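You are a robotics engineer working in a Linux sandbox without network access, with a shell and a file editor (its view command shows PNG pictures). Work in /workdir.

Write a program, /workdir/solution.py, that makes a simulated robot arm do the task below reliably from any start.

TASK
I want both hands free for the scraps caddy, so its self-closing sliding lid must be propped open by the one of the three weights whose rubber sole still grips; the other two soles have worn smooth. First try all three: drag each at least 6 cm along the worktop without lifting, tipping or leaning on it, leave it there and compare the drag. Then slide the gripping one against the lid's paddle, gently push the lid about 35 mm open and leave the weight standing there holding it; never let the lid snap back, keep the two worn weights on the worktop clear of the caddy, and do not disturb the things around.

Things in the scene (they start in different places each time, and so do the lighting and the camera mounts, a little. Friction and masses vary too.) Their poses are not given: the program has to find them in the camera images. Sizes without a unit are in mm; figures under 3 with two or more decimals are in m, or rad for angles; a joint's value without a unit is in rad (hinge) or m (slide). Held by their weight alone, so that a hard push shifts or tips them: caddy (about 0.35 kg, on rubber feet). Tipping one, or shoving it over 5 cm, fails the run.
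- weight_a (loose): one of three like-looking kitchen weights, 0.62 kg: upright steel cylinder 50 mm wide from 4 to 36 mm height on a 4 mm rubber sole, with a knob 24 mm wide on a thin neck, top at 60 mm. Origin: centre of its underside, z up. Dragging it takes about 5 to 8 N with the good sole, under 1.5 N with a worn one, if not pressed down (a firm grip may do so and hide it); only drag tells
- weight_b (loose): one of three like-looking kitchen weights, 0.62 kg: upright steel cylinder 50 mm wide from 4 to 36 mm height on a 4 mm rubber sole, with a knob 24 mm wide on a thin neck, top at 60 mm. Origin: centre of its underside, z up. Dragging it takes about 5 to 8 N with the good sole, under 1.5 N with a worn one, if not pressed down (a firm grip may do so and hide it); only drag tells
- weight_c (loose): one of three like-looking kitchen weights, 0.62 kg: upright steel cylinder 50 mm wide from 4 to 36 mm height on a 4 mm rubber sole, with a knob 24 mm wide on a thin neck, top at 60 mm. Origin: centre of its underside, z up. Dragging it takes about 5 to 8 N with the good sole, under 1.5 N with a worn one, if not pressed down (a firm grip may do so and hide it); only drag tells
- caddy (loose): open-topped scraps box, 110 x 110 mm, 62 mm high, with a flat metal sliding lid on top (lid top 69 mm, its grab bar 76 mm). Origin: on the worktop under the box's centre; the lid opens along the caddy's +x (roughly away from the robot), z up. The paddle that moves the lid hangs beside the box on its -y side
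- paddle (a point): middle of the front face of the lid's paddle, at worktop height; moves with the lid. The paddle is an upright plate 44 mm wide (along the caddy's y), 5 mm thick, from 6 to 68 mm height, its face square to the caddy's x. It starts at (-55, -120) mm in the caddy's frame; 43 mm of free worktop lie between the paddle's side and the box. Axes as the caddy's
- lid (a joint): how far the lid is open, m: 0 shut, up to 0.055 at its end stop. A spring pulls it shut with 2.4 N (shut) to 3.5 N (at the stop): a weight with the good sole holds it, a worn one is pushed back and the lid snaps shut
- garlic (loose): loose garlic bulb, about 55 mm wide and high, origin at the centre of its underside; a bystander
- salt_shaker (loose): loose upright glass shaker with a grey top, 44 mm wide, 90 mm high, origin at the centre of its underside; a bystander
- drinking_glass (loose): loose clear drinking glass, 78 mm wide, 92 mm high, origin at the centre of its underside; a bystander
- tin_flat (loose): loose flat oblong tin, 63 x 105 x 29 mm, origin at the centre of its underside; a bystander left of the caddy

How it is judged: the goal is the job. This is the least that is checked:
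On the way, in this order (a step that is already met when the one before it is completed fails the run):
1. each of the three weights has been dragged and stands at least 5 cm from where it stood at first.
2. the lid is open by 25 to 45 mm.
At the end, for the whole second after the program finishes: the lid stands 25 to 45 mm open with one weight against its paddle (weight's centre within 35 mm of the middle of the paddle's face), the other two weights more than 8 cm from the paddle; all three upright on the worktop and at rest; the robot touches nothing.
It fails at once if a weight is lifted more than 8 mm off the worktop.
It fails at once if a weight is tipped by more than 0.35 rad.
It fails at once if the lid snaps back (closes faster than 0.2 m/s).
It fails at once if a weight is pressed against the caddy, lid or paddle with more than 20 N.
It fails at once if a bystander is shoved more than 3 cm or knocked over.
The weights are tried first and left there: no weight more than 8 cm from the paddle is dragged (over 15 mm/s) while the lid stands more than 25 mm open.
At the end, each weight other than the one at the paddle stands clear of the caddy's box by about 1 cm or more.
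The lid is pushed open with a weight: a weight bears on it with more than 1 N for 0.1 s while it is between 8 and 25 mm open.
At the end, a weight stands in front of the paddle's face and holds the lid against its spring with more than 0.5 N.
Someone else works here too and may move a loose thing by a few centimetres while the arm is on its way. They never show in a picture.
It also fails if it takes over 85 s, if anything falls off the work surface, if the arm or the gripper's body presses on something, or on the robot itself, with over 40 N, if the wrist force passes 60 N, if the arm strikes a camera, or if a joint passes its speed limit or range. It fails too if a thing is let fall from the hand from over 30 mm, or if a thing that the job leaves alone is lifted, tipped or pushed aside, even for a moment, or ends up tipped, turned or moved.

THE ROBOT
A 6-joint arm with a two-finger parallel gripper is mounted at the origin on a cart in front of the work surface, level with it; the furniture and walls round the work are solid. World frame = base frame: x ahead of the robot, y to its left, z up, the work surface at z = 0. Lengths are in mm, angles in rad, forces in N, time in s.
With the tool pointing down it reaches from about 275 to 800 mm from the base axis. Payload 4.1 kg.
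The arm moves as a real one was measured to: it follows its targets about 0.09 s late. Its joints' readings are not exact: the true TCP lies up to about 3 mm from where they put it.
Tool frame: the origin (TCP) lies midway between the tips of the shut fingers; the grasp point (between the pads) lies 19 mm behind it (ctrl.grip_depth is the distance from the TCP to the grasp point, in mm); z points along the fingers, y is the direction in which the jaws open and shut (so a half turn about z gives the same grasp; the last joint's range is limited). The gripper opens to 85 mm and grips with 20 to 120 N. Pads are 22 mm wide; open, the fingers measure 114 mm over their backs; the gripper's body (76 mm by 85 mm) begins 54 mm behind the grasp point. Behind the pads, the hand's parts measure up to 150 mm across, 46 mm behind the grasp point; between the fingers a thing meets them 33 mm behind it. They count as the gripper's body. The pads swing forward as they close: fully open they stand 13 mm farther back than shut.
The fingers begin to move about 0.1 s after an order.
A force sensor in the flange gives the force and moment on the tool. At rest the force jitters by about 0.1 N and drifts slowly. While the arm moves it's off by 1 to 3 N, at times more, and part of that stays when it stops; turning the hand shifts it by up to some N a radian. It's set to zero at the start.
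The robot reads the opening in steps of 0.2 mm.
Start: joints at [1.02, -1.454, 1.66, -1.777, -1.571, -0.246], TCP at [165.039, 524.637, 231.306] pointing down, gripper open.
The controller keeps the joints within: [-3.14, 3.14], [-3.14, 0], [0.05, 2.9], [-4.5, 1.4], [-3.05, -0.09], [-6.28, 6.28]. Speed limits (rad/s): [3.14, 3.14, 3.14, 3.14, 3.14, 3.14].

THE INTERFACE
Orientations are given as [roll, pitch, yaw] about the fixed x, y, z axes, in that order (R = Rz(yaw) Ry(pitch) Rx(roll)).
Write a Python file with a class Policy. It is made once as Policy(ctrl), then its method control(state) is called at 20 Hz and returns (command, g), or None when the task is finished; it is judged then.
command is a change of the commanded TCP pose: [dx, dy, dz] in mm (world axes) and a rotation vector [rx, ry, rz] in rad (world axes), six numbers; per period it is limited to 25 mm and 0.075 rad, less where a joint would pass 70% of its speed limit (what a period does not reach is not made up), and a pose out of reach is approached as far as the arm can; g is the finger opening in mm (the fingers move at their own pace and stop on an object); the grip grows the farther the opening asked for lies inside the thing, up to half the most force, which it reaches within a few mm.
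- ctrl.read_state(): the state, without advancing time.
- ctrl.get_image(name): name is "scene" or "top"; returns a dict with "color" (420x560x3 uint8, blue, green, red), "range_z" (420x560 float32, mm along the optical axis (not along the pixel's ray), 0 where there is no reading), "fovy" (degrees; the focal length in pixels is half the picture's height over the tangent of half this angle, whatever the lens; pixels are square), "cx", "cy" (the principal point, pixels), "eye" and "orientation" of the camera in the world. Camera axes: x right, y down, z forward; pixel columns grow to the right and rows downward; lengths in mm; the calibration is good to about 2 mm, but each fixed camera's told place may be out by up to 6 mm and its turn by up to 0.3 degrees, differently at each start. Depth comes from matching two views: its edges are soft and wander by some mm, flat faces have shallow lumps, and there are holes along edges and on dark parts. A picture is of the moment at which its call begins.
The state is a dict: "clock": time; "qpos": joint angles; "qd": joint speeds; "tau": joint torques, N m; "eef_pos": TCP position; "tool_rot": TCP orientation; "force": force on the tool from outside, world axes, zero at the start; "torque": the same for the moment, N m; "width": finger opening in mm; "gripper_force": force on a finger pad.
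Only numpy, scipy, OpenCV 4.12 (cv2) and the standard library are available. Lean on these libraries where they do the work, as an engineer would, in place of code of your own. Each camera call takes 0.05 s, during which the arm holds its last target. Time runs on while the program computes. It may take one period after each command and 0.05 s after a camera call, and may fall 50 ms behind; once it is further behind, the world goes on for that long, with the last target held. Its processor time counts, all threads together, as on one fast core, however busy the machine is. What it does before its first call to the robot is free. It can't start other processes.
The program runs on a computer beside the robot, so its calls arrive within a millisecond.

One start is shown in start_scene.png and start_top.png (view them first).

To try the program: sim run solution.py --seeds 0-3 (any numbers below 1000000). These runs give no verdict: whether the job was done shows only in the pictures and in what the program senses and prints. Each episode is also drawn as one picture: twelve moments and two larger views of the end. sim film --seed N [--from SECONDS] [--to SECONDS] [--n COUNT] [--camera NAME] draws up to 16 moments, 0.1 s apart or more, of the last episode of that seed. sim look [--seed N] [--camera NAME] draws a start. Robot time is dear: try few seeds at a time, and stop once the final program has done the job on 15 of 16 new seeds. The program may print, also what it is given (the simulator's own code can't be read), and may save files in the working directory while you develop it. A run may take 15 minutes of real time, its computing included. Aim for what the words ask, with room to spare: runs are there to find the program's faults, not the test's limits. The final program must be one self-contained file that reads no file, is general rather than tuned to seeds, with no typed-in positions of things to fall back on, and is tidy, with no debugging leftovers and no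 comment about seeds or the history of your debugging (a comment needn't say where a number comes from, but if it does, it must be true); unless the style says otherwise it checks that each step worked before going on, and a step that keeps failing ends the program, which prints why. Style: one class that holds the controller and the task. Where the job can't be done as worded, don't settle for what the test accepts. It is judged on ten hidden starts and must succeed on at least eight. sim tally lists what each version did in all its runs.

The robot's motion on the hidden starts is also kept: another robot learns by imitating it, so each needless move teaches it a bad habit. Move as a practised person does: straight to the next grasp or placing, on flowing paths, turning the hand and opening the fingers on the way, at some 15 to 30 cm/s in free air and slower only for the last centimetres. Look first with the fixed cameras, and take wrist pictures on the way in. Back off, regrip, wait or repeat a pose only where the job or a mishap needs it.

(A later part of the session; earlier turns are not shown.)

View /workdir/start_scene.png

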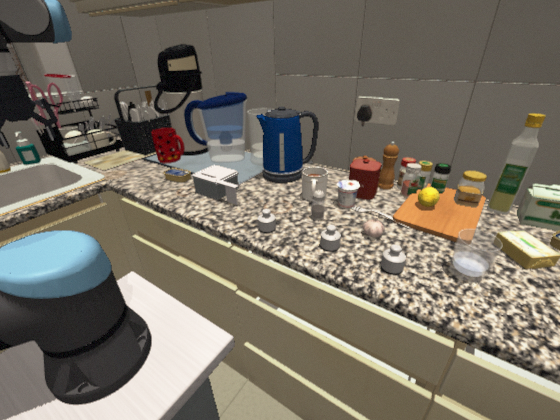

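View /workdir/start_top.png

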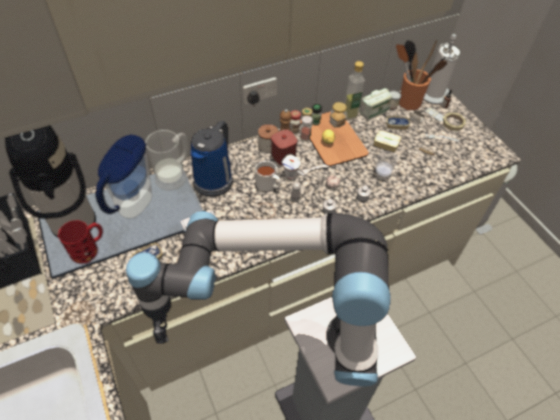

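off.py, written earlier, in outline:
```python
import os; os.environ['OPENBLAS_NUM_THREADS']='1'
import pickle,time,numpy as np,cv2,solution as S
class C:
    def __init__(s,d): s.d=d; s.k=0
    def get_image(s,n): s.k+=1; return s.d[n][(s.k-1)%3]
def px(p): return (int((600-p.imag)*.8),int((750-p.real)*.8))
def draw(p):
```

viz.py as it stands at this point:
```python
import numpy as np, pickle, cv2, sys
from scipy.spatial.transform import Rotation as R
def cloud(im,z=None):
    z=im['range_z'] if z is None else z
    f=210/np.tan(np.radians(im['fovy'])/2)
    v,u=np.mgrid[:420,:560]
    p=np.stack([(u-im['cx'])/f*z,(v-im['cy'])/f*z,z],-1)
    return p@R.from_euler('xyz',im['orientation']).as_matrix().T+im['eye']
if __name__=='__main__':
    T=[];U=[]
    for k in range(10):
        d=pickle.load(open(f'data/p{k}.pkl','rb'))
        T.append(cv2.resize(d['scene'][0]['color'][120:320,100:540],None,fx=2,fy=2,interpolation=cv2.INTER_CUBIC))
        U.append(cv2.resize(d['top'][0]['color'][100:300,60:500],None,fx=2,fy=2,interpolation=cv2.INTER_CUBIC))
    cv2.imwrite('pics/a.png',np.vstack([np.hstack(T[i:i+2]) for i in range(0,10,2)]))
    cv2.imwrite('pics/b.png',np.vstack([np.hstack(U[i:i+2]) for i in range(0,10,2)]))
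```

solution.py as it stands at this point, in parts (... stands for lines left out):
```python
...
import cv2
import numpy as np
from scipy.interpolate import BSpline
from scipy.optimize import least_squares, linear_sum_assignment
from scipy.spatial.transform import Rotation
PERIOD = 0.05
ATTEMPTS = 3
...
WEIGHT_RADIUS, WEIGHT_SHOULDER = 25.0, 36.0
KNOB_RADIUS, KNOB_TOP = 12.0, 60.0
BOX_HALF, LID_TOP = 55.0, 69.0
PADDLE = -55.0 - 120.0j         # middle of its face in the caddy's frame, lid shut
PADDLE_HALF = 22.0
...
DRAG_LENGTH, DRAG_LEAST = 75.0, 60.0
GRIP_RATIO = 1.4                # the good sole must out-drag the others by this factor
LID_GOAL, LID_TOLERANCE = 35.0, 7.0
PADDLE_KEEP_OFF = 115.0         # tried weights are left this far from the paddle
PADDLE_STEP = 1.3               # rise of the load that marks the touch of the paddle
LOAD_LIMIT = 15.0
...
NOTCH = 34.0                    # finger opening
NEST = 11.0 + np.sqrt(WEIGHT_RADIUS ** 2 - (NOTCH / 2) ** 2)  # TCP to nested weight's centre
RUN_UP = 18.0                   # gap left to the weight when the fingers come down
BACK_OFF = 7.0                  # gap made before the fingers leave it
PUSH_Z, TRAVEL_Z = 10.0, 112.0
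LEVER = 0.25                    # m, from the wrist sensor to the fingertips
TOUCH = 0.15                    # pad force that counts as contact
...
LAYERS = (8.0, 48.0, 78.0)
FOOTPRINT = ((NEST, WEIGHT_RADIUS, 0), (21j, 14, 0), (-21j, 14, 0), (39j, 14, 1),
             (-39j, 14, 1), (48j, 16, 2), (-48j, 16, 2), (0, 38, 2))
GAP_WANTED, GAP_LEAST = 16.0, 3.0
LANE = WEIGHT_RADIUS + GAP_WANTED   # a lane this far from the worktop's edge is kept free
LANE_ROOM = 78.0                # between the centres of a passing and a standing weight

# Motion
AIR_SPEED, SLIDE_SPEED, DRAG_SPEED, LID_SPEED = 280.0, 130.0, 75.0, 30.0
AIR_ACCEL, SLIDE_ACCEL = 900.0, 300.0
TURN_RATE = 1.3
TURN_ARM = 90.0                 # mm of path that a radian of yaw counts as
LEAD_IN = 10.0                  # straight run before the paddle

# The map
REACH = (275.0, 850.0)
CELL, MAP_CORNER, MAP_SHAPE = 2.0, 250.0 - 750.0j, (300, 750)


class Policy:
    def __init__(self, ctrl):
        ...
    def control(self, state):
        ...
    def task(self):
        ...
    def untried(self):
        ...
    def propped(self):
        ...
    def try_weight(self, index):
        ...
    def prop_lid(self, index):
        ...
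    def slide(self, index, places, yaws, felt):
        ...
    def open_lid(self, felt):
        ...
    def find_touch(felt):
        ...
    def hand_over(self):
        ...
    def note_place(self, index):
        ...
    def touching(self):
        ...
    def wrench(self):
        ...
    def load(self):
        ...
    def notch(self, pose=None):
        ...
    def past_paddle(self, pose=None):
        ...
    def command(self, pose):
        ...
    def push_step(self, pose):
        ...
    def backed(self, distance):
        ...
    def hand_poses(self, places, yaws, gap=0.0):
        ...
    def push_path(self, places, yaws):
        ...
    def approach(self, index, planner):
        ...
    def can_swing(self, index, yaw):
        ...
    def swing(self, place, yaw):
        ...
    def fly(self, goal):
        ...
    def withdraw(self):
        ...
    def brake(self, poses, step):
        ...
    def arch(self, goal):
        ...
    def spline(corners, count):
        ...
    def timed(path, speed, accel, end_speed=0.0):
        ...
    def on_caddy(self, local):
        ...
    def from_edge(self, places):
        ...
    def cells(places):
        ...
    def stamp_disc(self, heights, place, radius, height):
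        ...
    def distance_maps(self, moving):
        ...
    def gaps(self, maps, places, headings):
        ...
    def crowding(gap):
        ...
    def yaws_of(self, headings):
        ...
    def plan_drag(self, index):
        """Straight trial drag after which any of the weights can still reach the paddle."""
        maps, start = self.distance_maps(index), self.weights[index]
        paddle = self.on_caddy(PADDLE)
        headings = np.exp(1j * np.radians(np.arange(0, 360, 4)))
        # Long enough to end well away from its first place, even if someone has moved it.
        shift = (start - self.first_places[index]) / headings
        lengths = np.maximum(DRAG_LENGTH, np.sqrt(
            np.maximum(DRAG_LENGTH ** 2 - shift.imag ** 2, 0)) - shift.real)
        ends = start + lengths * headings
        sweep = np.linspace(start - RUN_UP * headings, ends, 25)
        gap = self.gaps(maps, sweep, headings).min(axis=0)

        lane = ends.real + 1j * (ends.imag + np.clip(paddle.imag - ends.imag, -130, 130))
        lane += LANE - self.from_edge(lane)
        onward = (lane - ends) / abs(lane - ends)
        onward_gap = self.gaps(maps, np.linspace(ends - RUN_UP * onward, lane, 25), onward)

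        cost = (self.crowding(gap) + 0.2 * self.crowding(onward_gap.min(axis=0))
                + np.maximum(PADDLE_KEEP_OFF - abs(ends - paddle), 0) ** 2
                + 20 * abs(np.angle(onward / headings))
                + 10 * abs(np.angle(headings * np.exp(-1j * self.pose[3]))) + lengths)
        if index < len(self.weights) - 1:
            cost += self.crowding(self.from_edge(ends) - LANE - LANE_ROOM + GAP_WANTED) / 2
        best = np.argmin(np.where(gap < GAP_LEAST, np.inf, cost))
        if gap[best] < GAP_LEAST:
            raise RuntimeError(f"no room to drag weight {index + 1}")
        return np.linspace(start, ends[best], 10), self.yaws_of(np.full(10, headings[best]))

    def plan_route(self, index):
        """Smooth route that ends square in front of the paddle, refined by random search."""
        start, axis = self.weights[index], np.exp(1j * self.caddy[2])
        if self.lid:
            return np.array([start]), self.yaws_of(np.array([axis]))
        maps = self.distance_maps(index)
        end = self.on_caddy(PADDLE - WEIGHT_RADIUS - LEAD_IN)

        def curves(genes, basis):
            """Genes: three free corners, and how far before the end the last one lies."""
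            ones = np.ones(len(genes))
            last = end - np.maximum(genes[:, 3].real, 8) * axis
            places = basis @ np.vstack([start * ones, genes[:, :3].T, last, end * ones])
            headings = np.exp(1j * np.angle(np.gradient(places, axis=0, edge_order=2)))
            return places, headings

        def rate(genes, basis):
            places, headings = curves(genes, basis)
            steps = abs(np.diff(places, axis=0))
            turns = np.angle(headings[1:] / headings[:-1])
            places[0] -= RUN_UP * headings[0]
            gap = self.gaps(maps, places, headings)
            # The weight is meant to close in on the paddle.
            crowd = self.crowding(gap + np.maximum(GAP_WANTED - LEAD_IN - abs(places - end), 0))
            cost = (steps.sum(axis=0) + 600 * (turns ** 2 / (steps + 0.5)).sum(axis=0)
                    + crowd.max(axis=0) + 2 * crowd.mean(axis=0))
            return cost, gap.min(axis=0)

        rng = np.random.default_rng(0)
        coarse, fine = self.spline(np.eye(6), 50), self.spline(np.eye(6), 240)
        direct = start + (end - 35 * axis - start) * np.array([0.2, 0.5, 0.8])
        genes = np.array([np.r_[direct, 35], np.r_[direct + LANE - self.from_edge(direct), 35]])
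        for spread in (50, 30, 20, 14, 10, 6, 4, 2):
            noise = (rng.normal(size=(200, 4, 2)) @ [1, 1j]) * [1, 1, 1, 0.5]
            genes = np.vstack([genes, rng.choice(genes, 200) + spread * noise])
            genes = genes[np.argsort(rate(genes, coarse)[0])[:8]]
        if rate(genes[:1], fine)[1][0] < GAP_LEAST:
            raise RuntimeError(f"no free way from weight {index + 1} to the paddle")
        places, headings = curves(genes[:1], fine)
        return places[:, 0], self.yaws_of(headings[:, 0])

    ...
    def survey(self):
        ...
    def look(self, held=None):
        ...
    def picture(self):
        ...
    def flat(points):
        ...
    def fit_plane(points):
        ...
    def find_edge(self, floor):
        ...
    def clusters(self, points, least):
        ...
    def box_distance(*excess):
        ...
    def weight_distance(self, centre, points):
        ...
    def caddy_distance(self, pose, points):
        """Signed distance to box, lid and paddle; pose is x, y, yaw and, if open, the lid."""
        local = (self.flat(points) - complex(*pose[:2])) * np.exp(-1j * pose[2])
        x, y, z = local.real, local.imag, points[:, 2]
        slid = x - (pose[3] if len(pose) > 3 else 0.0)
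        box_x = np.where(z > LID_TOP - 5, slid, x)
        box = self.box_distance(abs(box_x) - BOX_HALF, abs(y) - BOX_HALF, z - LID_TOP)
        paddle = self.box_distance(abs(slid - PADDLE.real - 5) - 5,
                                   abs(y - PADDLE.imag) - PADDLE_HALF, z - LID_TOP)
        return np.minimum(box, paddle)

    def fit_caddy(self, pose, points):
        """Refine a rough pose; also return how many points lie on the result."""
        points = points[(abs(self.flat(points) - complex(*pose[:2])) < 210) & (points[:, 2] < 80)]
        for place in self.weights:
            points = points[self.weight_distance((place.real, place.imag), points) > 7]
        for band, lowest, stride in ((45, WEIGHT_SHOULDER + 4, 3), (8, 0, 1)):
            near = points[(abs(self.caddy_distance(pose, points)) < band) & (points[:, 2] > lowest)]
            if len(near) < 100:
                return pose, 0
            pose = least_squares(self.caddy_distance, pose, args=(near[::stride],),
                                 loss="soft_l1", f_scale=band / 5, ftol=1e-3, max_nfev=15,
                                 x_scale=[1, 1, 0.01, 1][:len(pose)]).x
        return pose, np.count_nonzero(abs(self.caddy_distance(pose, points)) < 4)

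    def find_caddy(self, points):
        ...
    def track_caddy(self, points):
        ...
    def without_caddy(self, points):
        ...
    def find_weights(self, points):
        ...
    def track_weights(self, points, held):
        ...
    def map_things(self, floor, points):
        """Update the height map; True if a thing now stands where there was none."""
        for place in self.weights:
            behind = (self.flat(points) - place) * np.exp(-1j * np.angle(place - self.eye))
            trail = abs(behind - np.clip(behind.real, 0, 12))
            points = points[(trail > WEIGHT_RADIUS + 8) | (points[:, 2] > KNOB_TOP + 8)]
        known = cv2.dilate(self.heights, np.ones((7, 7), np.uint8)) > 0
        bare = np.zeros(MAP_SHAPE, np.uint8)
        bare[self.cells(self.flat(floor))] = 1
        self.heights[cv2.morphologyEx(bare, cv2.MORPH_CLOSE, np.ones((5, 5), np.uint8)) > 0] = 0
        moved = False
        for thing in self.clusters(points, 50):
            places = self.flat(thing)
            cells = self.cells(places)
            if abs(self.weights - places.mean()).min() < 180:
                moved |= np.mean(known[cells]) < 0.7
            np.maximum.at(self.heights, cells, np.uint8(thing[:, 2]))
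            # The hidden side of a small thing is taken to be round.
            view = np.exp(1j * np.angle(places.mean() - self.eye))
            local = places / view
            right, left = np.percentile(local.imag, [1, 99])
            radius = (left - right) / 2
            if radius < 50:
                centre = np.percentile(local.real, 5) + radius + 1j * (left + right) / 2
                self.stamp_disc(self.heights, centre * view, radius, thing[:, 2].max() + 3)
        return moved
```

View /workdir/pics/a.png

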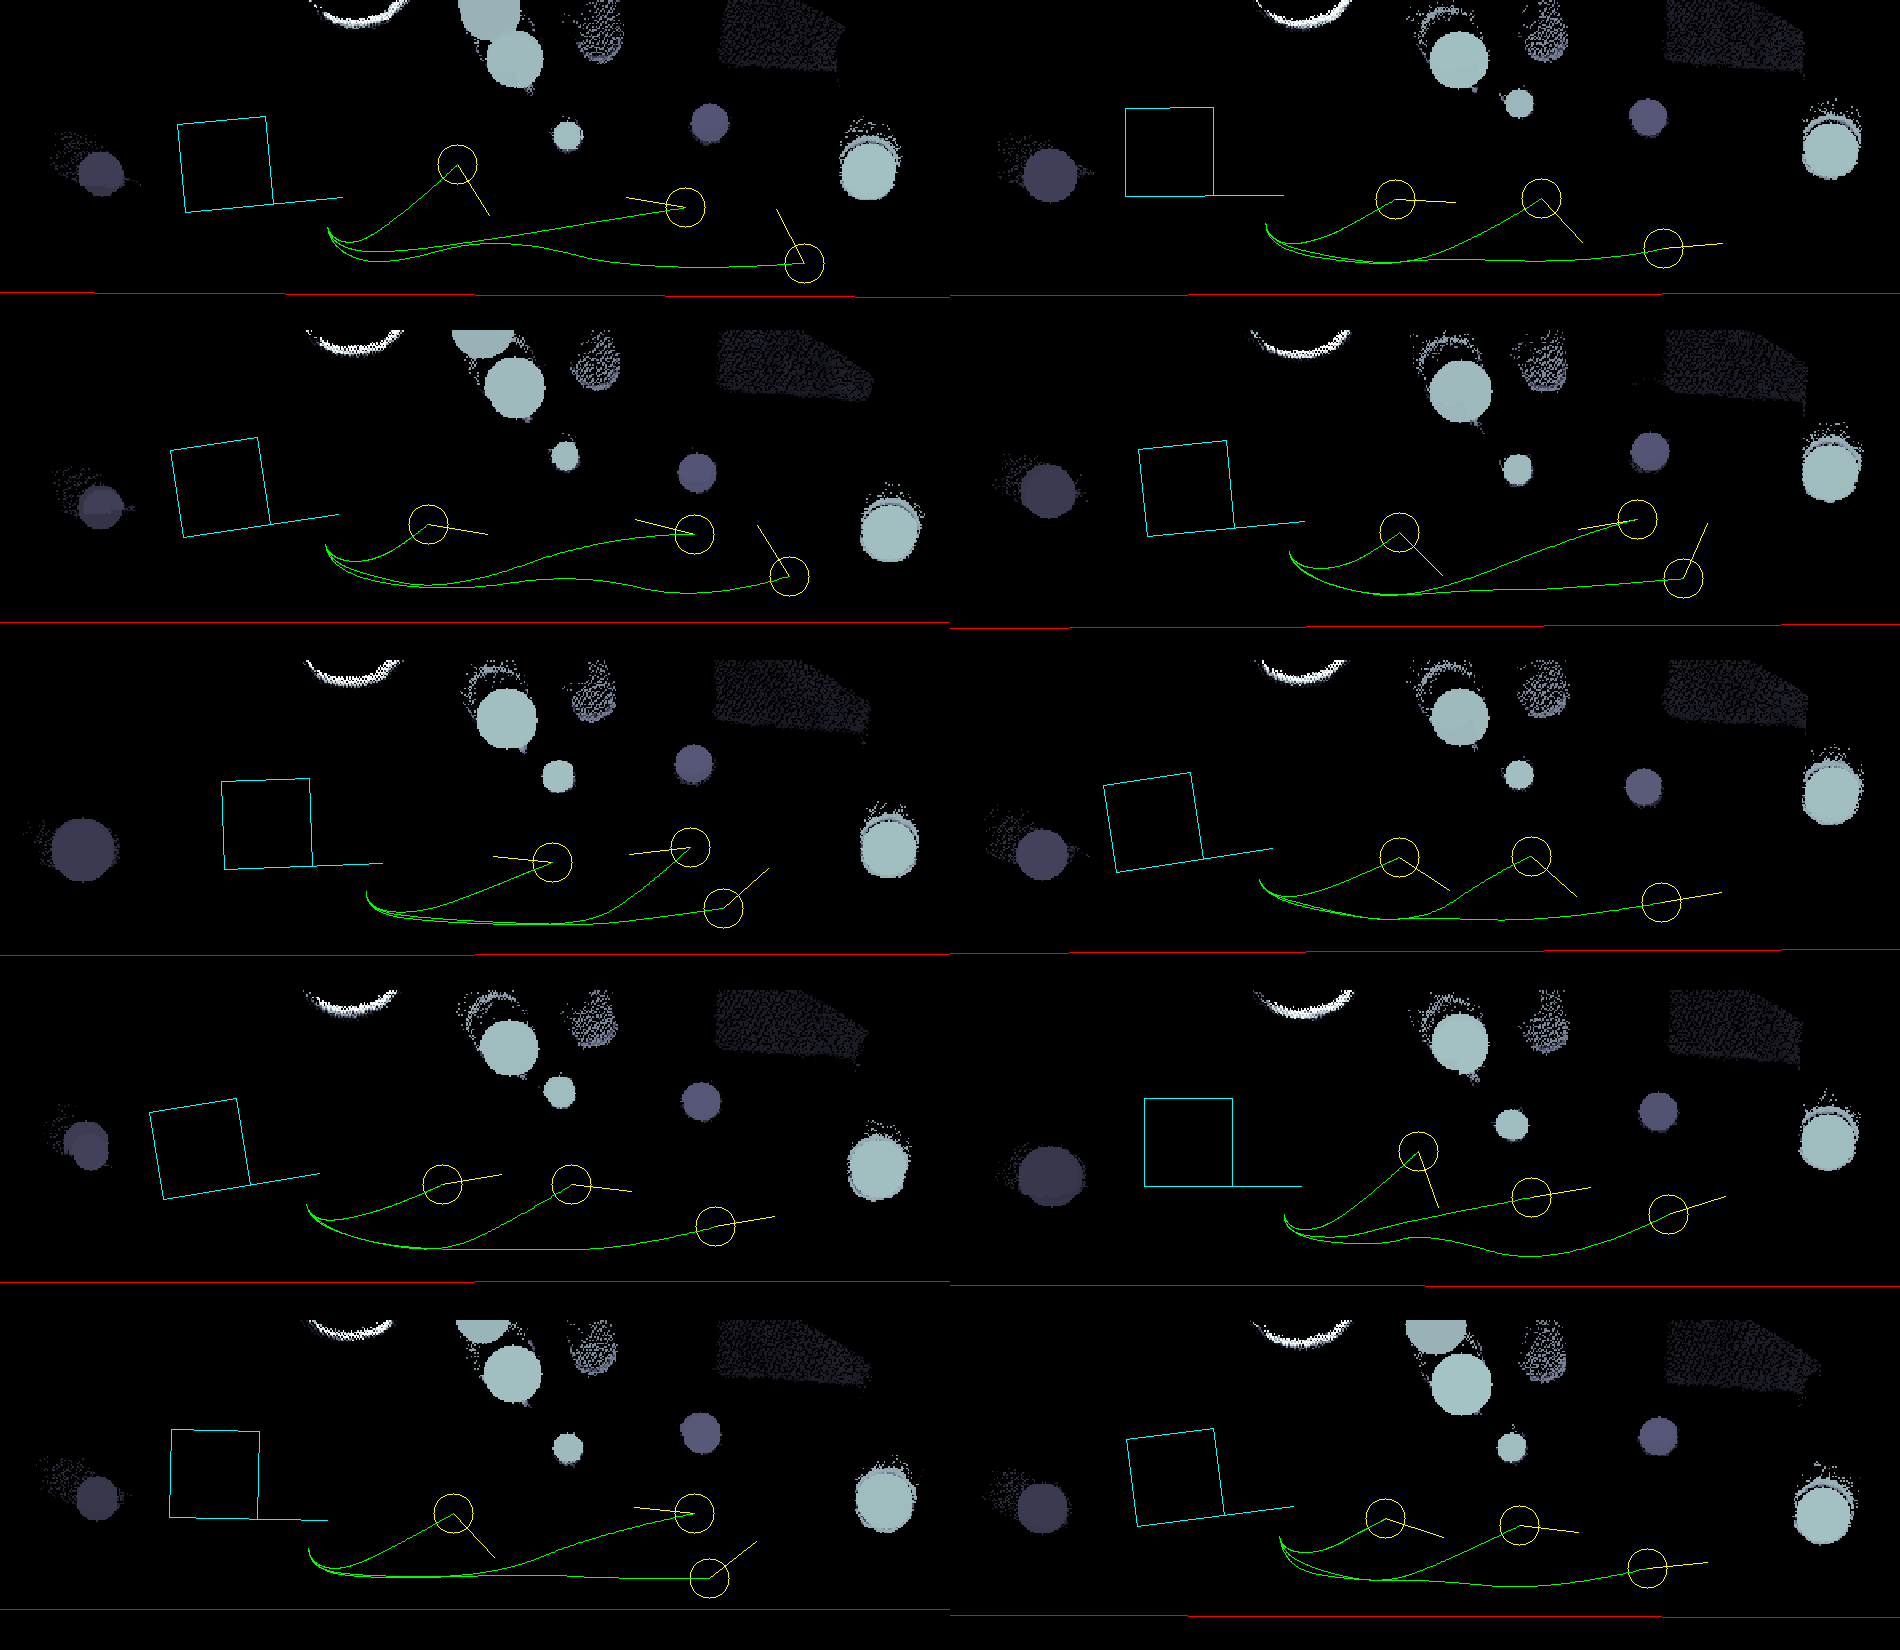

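```bash
cd /workdir; cat > ed.py <<'E'
def rep(*prs,f='solution.py'):
    s=open(f).read()
    for a,b in zip(prs[::2],prs[1::2]):
        assert s.count(a)==1,(s.count(a),a); s=s.replace(a,b)
    open(f,'w').write(s)
E
python3 - <<'E'
from ed import rep
rep('''        paddle = self.box_distance(abs(slid - PADDLE.real - 5) - 5,
''','''        # The paddle is given depth so that its unseen back cannot attract points.
        paddle = self.box_distance(abs(slid - PADDLE.real - 30) - 30,
''',
'((45, WEIGHT_SHOULDER + 4, 3), (8, 0, 1))','((45, WEIGHT_SHOULDER + 4, 3), (15, 0, 3), (7, 0, 1))',
'''            # The hidden side of a small thing is taken to be round.
            view = np.exp(1j * np.angle(places.mean() - self.eye))
            local = places / view
            right, left = np.percentile(local.imag, [1, 99])
            radius = (left - right) / 2
            if radius < 50:
                centre = np.percentile(local.real, 5) + radius + 1j * (left + right) / 2
                self.stamp_disc(self.heights, centre * view, radius, thing[:, 2].max() + 3)
''','''            # The hidden side of a small thing is taken to be round.
            view = np.exp(1j * np.angle(places.mean() - self.eye))
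            for layer in LAYERS:
                local = places[thing[:, 2] > layer - 4] / view
                if len(local) < 5 or np.ptp(local.imag) > 90:
                    break
                radius = np.ptp(local.imag) / 2 + 1
                centre = complex(np.percentile(local.real, 5), local.imag.min() - 1)
                self.stamp_disc(self.heights, (centre + radius * (1 + 1j)) * view, radius, layer)
''',
'''                + 20 * abs(np.angle(onward / headings))
                + 10 * abs(np.angle(headings * np.exp(-1j * self.pose[3]))) + lengths)
        if index < len(self.weights) - 1:
''','''                + 30 * abs(np.angle(onward) - yaws) + 20 * abs(yaws - self.pose[3]) + lengths)
        if index < len(self.weights) - 1:
            cost += np.maximum(WORKING_ROOM - abs(ends - self.weights[index + 1]), 0) ** 2 / 20
''',
'''        headings = np.exp(1j * np.radians(np.arange(0, 360, 4)))
''','''        yaws = np.radians(np.arange(-90, 270, 3))
        headings = np.exp(1j * yaws)
''',
'self.yaws_of(np.full(10, headings[best]))','np.full(10, yaws[best])',
'''
# Motion''','''WORKING_ROOM = 135.0            # left around a weight that is yet to be tried

# Motion''',
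'LEAD_IN = 10.0 ','LEAD_IN = 14.0 ',
'np.maximum(genes[:, 3].real, 8)','np.maximum(genes[:, 3].real, 18)',
'''                    + crowd.max''','''                    + 25 * abs(turns).sum(axis=0) + crowd.max''',
'''            # The weight is meant to close in on the paddle.
            crowd = self.crowding(gap + np.maximum(GAP_WANTED - LEAD_IN - abs(places - end), 0))
''','''            crowd = self.crowding(gap)
''',
'for spread in (50, 30, 20, 14, 10, 6, 4, 2):','for spread in np.geomspace(50, 2, 12):',
)
E
python3 off.py
cat > mc.py <<'E'
from off import *
import sys
N=float(sys.argv[1]); rng=np.random.default_rng(1);U=rng.uniform;G=[];T=[];HH=[]
for n in range(200):
    p=S.Policy(None);p.pose=np.array([0,0,0,1.27]);p.edge=np.array([0,382.])
    o=np.array([U(440,520)+1j*U(-32,-8),U(440,520)+1j*U(-202,-178),U(440,520)+1j*U(-372,-346),U(575,625)+1j*U(-112,-95),U(575,625)+1j*U(-286,-264),U(505,595)+1j*U(-512,-486),U(542,562)+1j*U(260,352)])
    p.first_places=o[:3].copy(); k=rng.integers(7); o[k]+=N*np.exp(1j*U(0,7))
    p.weights=o[:3].copy();p.caddy=np.array([o[6].real,o[6].imag,U(-.05,.18)])
    for c,r,h in((o[3],22,70),(o[3],17,90),(o[4],26,45),(o[5],39,92)):p.stamp_disc(p.heights,c,r,h)
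    try: g,H,t,im=trial(p);G.append(g);HH.append(H);T.append((g.min(),im))
    except RuntimeError as e: print(n,k,e);T.append((-1,draw(p)))
print(np.percentile(G,[0,2,10,50],axis=0));print(np.percentile(HH,[0,5,25,50,75,95,100],axis=0))
T=[t[1] for t in sorted(T,key=lambda t:t[0])]
cv2.imwrite('pics/b.png',np.vstack([np.hstack(T[i:i+2]) for i in range(0,10,2)]))
E
python3 mc.py 0; python3 mc.py 30
```

View /workdir/pics/b.png

```text
37 4 no free way from weight 2 to the paddle
[[13.8   3.39 10.58  9.39  4.58  7.39]
 [15.35 10.51 13.   11.33  6.56  8.97]
 [19.76 19.35 15.36 13.36  8.89  9.39]
 [38.23 34.97 28.46 19.18 12.97 11.39]]
[[-81.  -87.    6. ]
 [ -3.  -66.3  90. ]
 [ 15.   45.   99. ]
 [ 48.   69.  105. ]
 [ 78.   87.  114. ]
 [102.  102.  132. ]
 [267.  267.  204. ]]
37 4 no free way from weight 2 to the paddle
42 1 no free way from weight 2 to the paddle
48 0 no free way from weight 2 to the paddle
[[ 6.97  3.03  4.58  6.97  6.18  6.19]
 [14.51  7.7   9.86 10.2   6.97  8.18]
 [17.76 18.49 14.59 12.97  9.36 10.18]
 [36.16 34.81 27.   19.18 12.97 11.39]]
[[-90.  -90.    0. ]
 [ -7.2 -69.   85.2]
 [ 18.   45.   99. ]
 [ 51.   66.  105. ]
 [ 75.   84.  114. ]
 [108.  102.6 155.4]
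 [267.  258.  234. ]]
Traceback (most recent call last):
  File "/workdir/off.py", line 29, in <module>
    g,H,tr,im=trial(p);T.append(im)
              ~~~~~^^^
  File "/workdir/off.py", line 20, in trial
    t=time.process_time();pl,y=p.plan_route(i);t=time.process_time()-t; g.append(p.gaps(p.distance_maps(i),np.r_[pl[0]-18*np.exp(1j*y[0]),pl[:-12]],np.exp(1j*np.r_[y[0],y[:-12]])).min());R.append(pl)
                               ~~~~~~~~~~~~^^^
  File "/workdir/solution.py", line 506, in plan_route
    raise RuntimeError(f"no free way from weight {index + 1} to the paddle")
RuntimeError: no free way from weight 1 to the paddle
```

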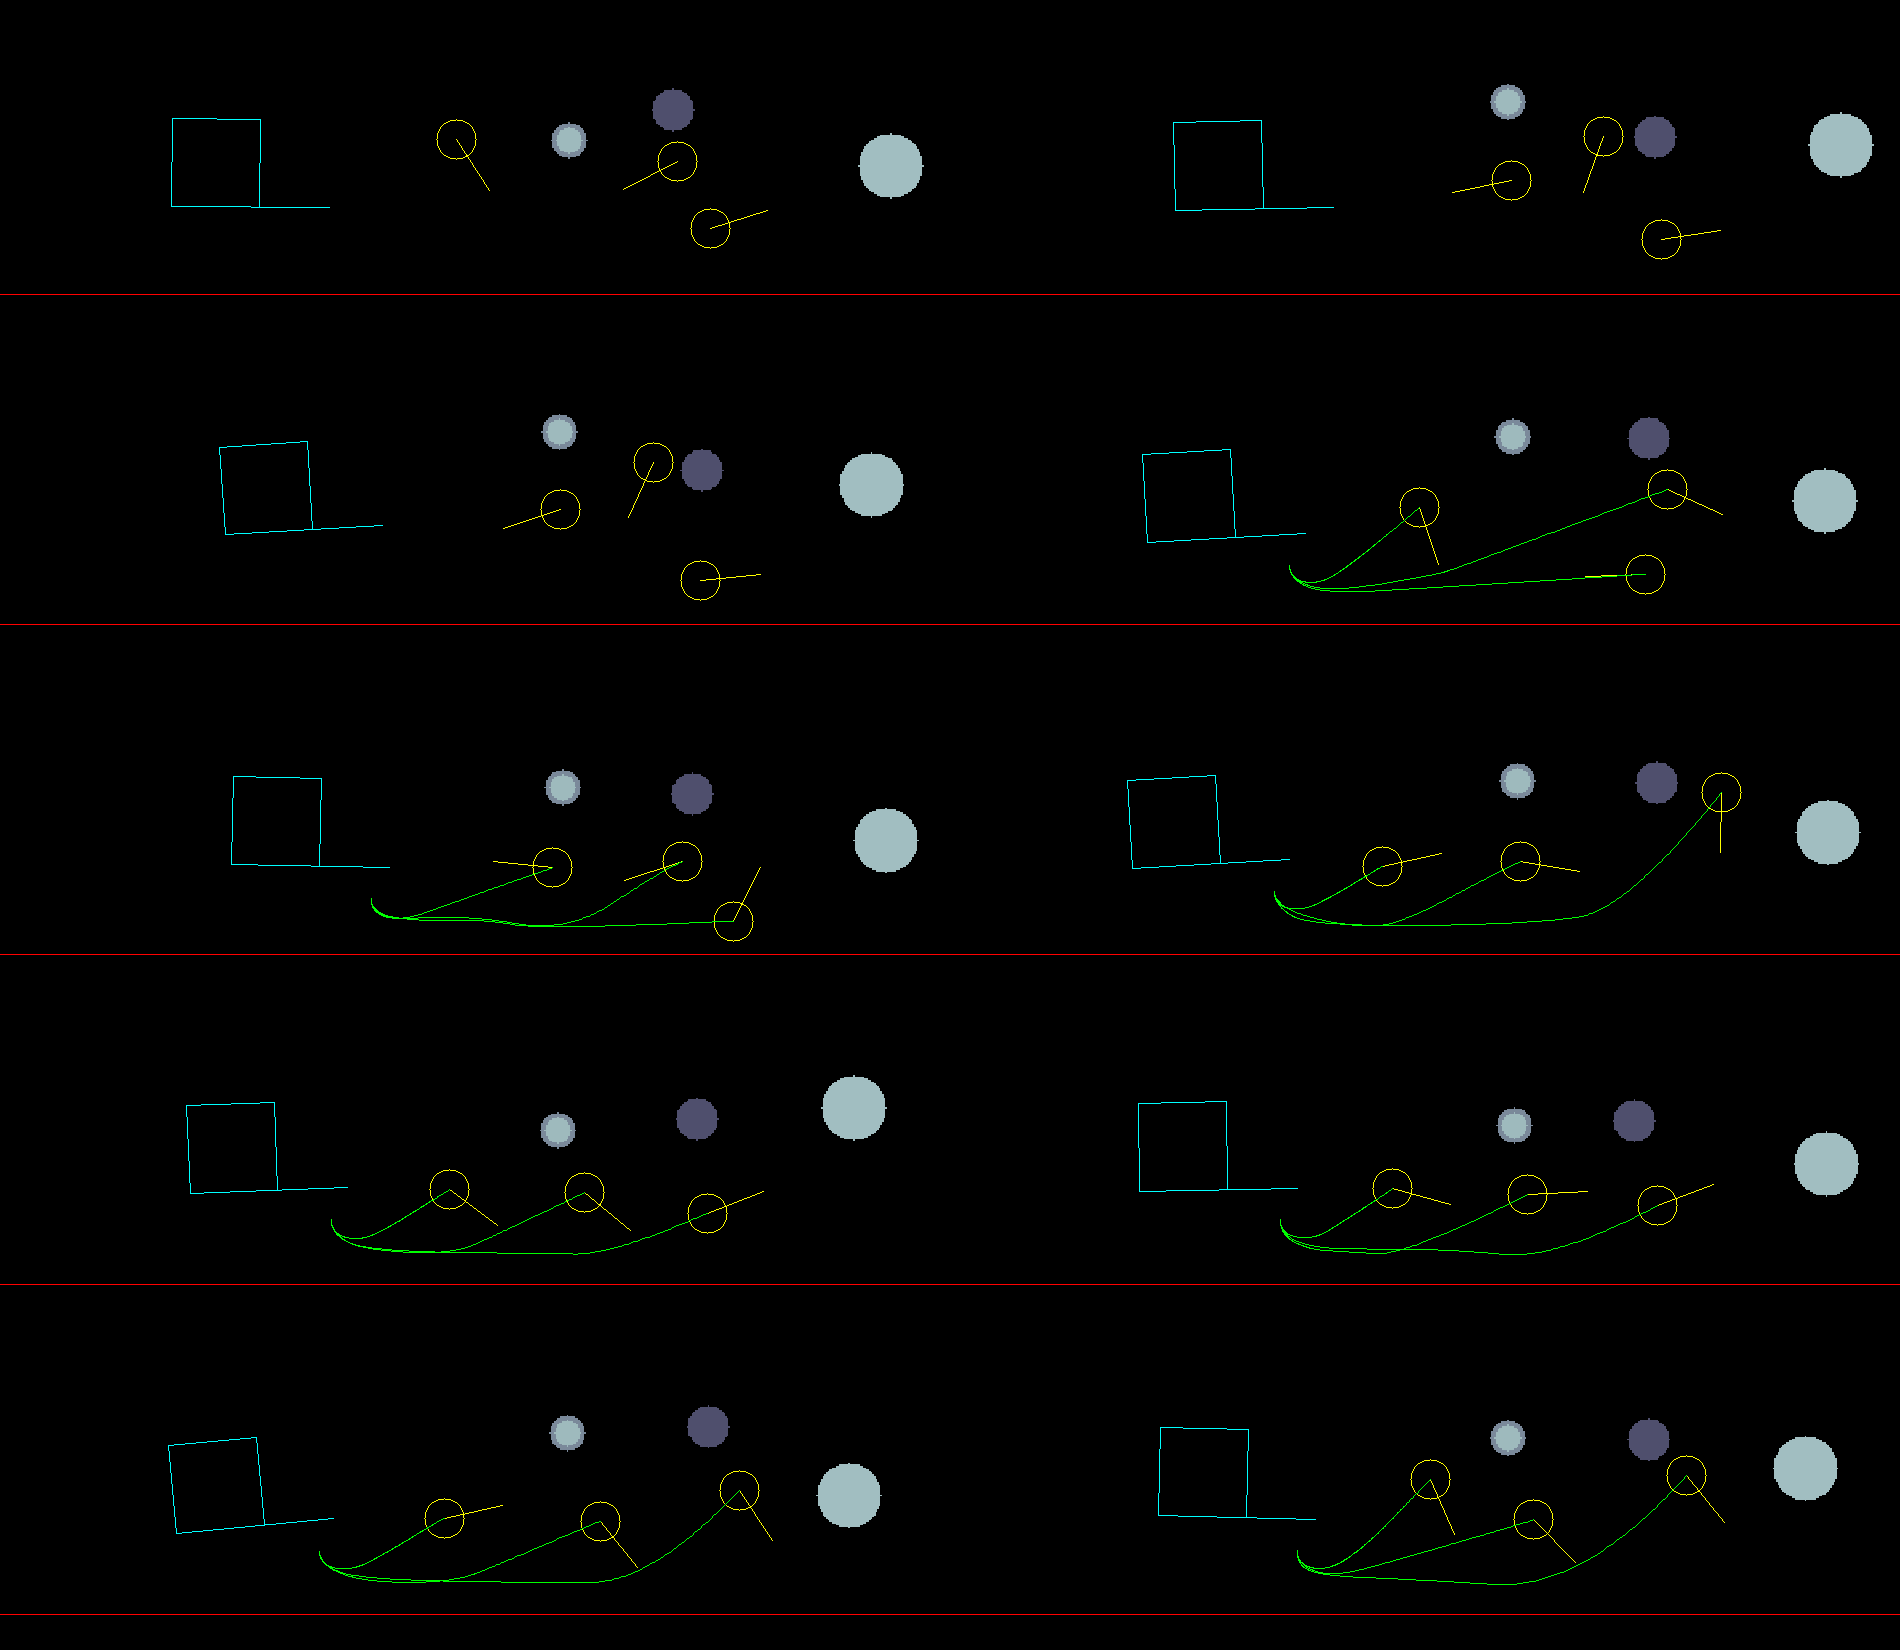

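```bash
cd /workdir; python3 - <<'E'
from off import *
for k in range(10):
    d=pickle.load(open(f'data/p{k}.pkl','rb')); p=S.Policy(C(d)); p.state=d['st']; p.pose=np.r_[d['st']['eef_pos'],1.27]
    p.survey(); print(k,p.caddy,p.caddy_support,[p.fit_caddy(p.caddy+o,p.picture()[1]) for o in ([0,0,0],[30,0,0],[-30,0,0],[0,30,0],[0,-30,0])])
E
```

```text
0 [537.26 310.93  -0.24] 547 [(array([536.46, 310.44,  -0.24]), np.int64(547)), (array([544.75, 319.51,   0.15]), np.int64(906)), (array([544.84, 318.71,   0.16]), np.int64(928)), (array([536.46, 310.44,  -0.24]), np.int64(547)), (array([544.75, 319.51,   0.15]), np.int64(906))]
1 [559.81 325.58   0.  ] 807 [(array([559.41, 325.37,   0.  ]), np.int64(853)), (array([552.72, 315.67,  -0.42]), np.int64(506)), (array([559.81, 325.58,   0.  ]), np.int64(807)), (array([559.41, 325.37,   0.  ]), np.int64(853)), (array([560.23, 325.27,  -0.  ]), np.int64(826))]
2 [553.21 324.92   0.15] 940 [(array([553.48, 325.14,   0.15]), np.int64(949)), (array([553.54, 324.52,   0.14]), np.int64(961)), (array([553.21, 324.92,   0.15]), np.int64(940)), (array([553.48, 325.14,   0.15]), np.int64(949)), (array([553.54, 324.52,   0.14]), np.int64(961))]
3 [551.96 305.17   0.09] 983 [(array([551.51, 304.72,   0.09]), np.int64(966)), (array([544.94, 299.2 ,  -0.31]), np.int64(612)), (array([551.96, 305.13,   0.09]), np.int64(984)), (array([551.51, 304.72,   0.09]), np.int64(966)), (array([551.49, 304.09,   0.1 ]), np.int64(970))]
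4 [545.02 266.32   0.04] 996 [(array([545.01, 266.91,   0.04]), np.int64(981)), (array([537.34, 260.95,  -0.36]), np.int64(597)), (array([545.02, 266.32,   0.04]), np.int64(996)), (array([545.01, 266.91,   0.04]), np.int64(981)), (array([545.34, 265.96,   0.04]), np.int64(985))]
5 [546.49 346.55   0.15] 913 [(array([546.4 , 346.44,   0.15]), np.int64(924)), (array([546.93, 345.32,   0.15]), np.int64(957)), (array([546.49, 346.55,   0.15]), np.int64(913)), (array([546.4 , 346.44,   0.15]), np.int64(924)), (array([546.92, 345.37,   0.15]), np.int64(957))]
6 [551.88 349.46   0.16] 941 [(array([550.91, 350.48,   0.17]), np.int64(936)), (array([551.07, 349.92,   0.16]), np.int64(917)), (array([551.88, 349.4 ,   0.16]), np.int64(941)), (array([550.91, 350.48,   0.17]), np.int64(936)), (array([551.08, 349.9 ,   0.16]), np.int64(915))]
7 [559.57 302.02  -0.  ] 850 [(array([559.16, 303.44,   0.01]), np.int64(871)), (array([559.87, 302.57,  -0.  ]), np.int64(882)), (array([559.57, 302.02,  -0.  ]), np.int64(850)), (array([559.16, 303.44,   0.01]), np.int64(871)), (array([559.87, 302.57,  -0.  ]), np.int64(882))]
8 [556.86 332.58  -0.02] 824 [(array([556.63, 332.25,  -0.02]), np.int64(849)), (array([556.53, 333.  ,  -0.01]), np.int64(860)), (array([556.87, 332.67,  -0.02]), np.int64(823)), (array([556.63, 332.25,  -0.02]), np.int64(849)), (array([556.53, 333.14,  -0.01]), np.int64(860))]
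9 [553.29 318.3    0.12] 1014 [(array([553.68, 318.87,   0.12]), np.int64(1003)), (array([553.52, 318.1 ,   0.13]), np.int64(1010)), (array([553.29, 318.3 ,   0.12]), np.int64(1014)), (array([553.68, 318.85,   0.12]), np.int64(1004)), (array([553.52, 318.1 ,   0.13]), np.int64(1010))]
```

```bash
cd /workdir; python3 - <<'E'
from ed import rep
s=open('solution.py').read()
a=s.index("        for band, lowest, stride in"); b=s.index("        return pose, np.count_nonzero(abs(self.caddy_distance")
rep(s[a:b],'''        walls = self.flat(points[(points[:, 2] > 30) & (points[:, 2] < LID_TOP - 8)])
        if len(walls) < 60:
            return pose, 0
        # The front face is the line that gathers most wall points; then slide along it.
        walls -= complex(*pose[:2])
        yaws, fronts = np.arange(-0.5, 0.5, 0.025), np.arange(-60, 60, 2) - BOX_HALF
        ahead = (walls[:, None] * np.exp(-1j * yaws)).real
        votes = (abs(ahead[:, :, None] - fronts) < 3).sum(axis=0)
        i, j = np.unravel_index(np.argmax(votes), votes.shape)
        shifts = (fronts[j] + BOX_HALF + 1j * np.arange(-56, 60, 8)) * np.exp(1j * yaws[i])
        pose = min((np.r_[pose[0] + s.real, pose[1] + s.imag, yaws[i], pose[3:]] for s in shifts),
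                   key=lambda p: np.minimum(abs(self.caddy_distance(p, points[::2])), 12).sum())
        for band in (14, 7):
            near = points[abs(self.caddy_distance(pose, points)) < band]
            if len(near) < 100:
                return pose, 0
            pose = least_squares(self.caddy_distance, pose, args=(near,), loss="soft_l1",
                                 f_scale=1.5, ftol=1e-3, max_nfev=15,
                                 x_scale=[1, 1, 0.01, 1][:len(pose)]).x
''',
'0.2 * self.crowding(onward_gap','0.5 * self.crowding(onward_gap',
'cost += self.crowding(self.from_edge(ends) - LANE - LANE_ROOM + GAP_WANTED) / 2','cost += self.crowding(self.from_edge(ends) - LANE - LANE_ROOM + GAP_WANTED) / 3',
'self.spline(np.eye(6), 50)','self.spline(np.eye(6), 70)',
'''        genes = np.array([np.r_[direct, 35], np.r_[direct + LANE - self.from_edge(direct), 35]])
''','''        lanes = [start + (end - start) * np.array([k, 0.6, 0.85]) for k in (0.1, 0.2, 0.3, 0.4)]
        lanes = [corners + LANE - self.from_edge(corners) for corners in lanes]
        genes = np.array([np.r_[corners, 30] for corners in [direct] + lanes])
''','end - 35 * axis','end - 30 * axis')
E
python3 - <<'E'
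from off import *
for k in range(10):
    d=pickle.load(open(f'data/p{k}.pkl','rb')); p=S.Policy(C(d)); p.state=d['st']; p.pose=np.r_[d['st']['eef_pos'],1.27]
    p.survey(); print(k,p.caddy,p.caddy_support,np.ptp([p.fit_caddy(p.caddy+o,p.picture()[1])[0] for o in ([0,0,0],[40,0,0],[-40,0,0],[0,40,0],[0,-40,0])],axis=0))
E
python3 off.py; python3 mc.py 30
cat > mk.py <<'E'
import sys
open('dbg.py','w').write(open('solution.py').read()+'''
import pickle,time,traceback
Base=Policy
class Policy(Base):
    def __init__(s,c):
        class W:
            def get_image(_,n):
                im=c.get_image(n); s.ims.append(dict(im,st=s.state)); return im
        super().__init__(W()); s.log=[]; s.ims=[]
        np.set_printoptions(precision=2,suppress=True,linewidth=200)
    def look(s,held=None):
        r=super().look(held)
        print('  look t=%.1f'%s.state['clock'],bool(r),s.seen*1,np.round(s.weights),s.caddy,'lid %.1f'%s.lid,np.round(s.offsets,1)); return r
    def open_lid(s,felt):
        yield from super().open_lid(felt)
        print('  touch',s.find_touch(felt),'lid',s.lid)
    def control(s,st):
        r=super().control(st)
        g=s.steps
        while g.gi_yieldfrom is not None: g=g.gi_yieldfrom
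        s.log.append(dict(st,tag=g.__name__,cmd=s.pose))
        if r is None:
            n='data/r_%.1f.pkl'%abs(s.ims[0]['eye'][0]); print(n); pickle.dump((s.log,s.ims),open(n,'wb'))
        return r
''')
E
python3 mk.py
```

```text
0 [544.84 318.74   0.16] 928 [0.33 0.87 0.01]
1 [559.82 325.59   0.  ] 807 [0.82 0.31 0.01]
2 [553.21 324.96   0.15] 939 [0.34 0.65 0.01]
3 [551.97 305.14   0.09] 984 [0.47 1.18 0.01]
4 [545.02 266.31   0.04] 996 [0.34 0.96 0.  ]
5 [546.45 346.76   0.15] 915 [0.52 1.38 0.01]
6 [551.88 349.42   0.16] 941 [0.99 1.15 0.  ]
7 [559.57 302.1   -0.  ] 850 [0.71 1.39 0.01]
8 [556.87 332.75  -0.02] 822 [0.34 0.91 0.01]
9 [553.3  318.28   0.12] 1014 [0.38 0.78 0.02]
0 0.064 0.045 0.059 [np.False_, np.False_] [ True  True  True] [544.87 318.97   0.16] 928 [44.56 12.98 16.41 19.58 12.97 11.  ] [ 78. 261. 207.]
1 0.054 0.045 0.061 [np.False_, np.False_] [ True  True  True] [559.86 325.45   0.  ] 807 [51.73 26.8  31.57 20.   14.18 12.97] [87. 45. 96.]
2 0.061 0.047 0.063 [np.False_, np.False_] [ True  True  True] [553.38 324.86   0.14] 939 [42.19  5.38 28.15 19.18 13.79 11.  ] [ 84. 102. 111.]
3 0.056 0.046 0.108 [np.False_, np.False_] [ True  True  True] [551.71 304.67   0.09] 984 [25.67 12.16 41.29 20.    8.97  6.58] [ 45. 105. 114.]
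4 0.094 0.062 0.094 [np.False_, np.False_] [ True  True  True] [545.13 266.34   0.04] 996 [33.36 12.18 18.25 17.76 11.   11.  ] [264. 267. 150.]
5 0.068 0.070 0.104 [np.False_, np.False_] [ True  True  True] [546.6  346.22   0.15] 915 [40.36 31.35 36.49 19.18 12.58 12.97] [57. 48. 99.]
6 0.062 0.069 0.102 [np.False_, np.False_] [ True  True  True] [551.39 349.85   0.16] 941 [25.   54.55 15.73 19.18 12.97 12.58] [102.  87. 102.]
7 0.057 0.066 0.077 [np.False_, np.False_] [ True  True  True] [559.58 302.55   0.  ] 850 [42.96 28.58 19.76 17.79 12.58 10.18] [ 21.  99. 108.]
8 0.078 0.045 0.085 [np.False_, np.False_] [ True  True  True] [556.7  332.74  -0.02] 822 [27.95 14.96 43.3  18.   10.18  8.18] [ 45. 105. 102.]
9 0.098 0.056 0.073 [np.False_, np.False_] [ True  True  True] [553.46 318.38   0.12] 1014 [54.12 39.34 34.14 19.97 13.79 11.  ] [75. 84. 96.]
42 1 no free way from weight 2 to the paddle
[[ 6.18  3.03  4.58  6.18  7.79  5.79]
 [14.56  6.17  8.96 11.35  8.97  6.98]
 [19.07 17.36 14.18 13.27  9.79  9.  ]
 [35.79 33.76 26.97 18.97 12.97 12.18]]
[[-81.  -81.  -72. ]
 [-12.3 -69.3  78. ]
 [ 18.   39.   99. ]
 [ 48.   66.  105. ]
 [ 75.   87.  114. ]
 [241.5 105.3 171.3]
 [267.  267.  264. ]]
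```

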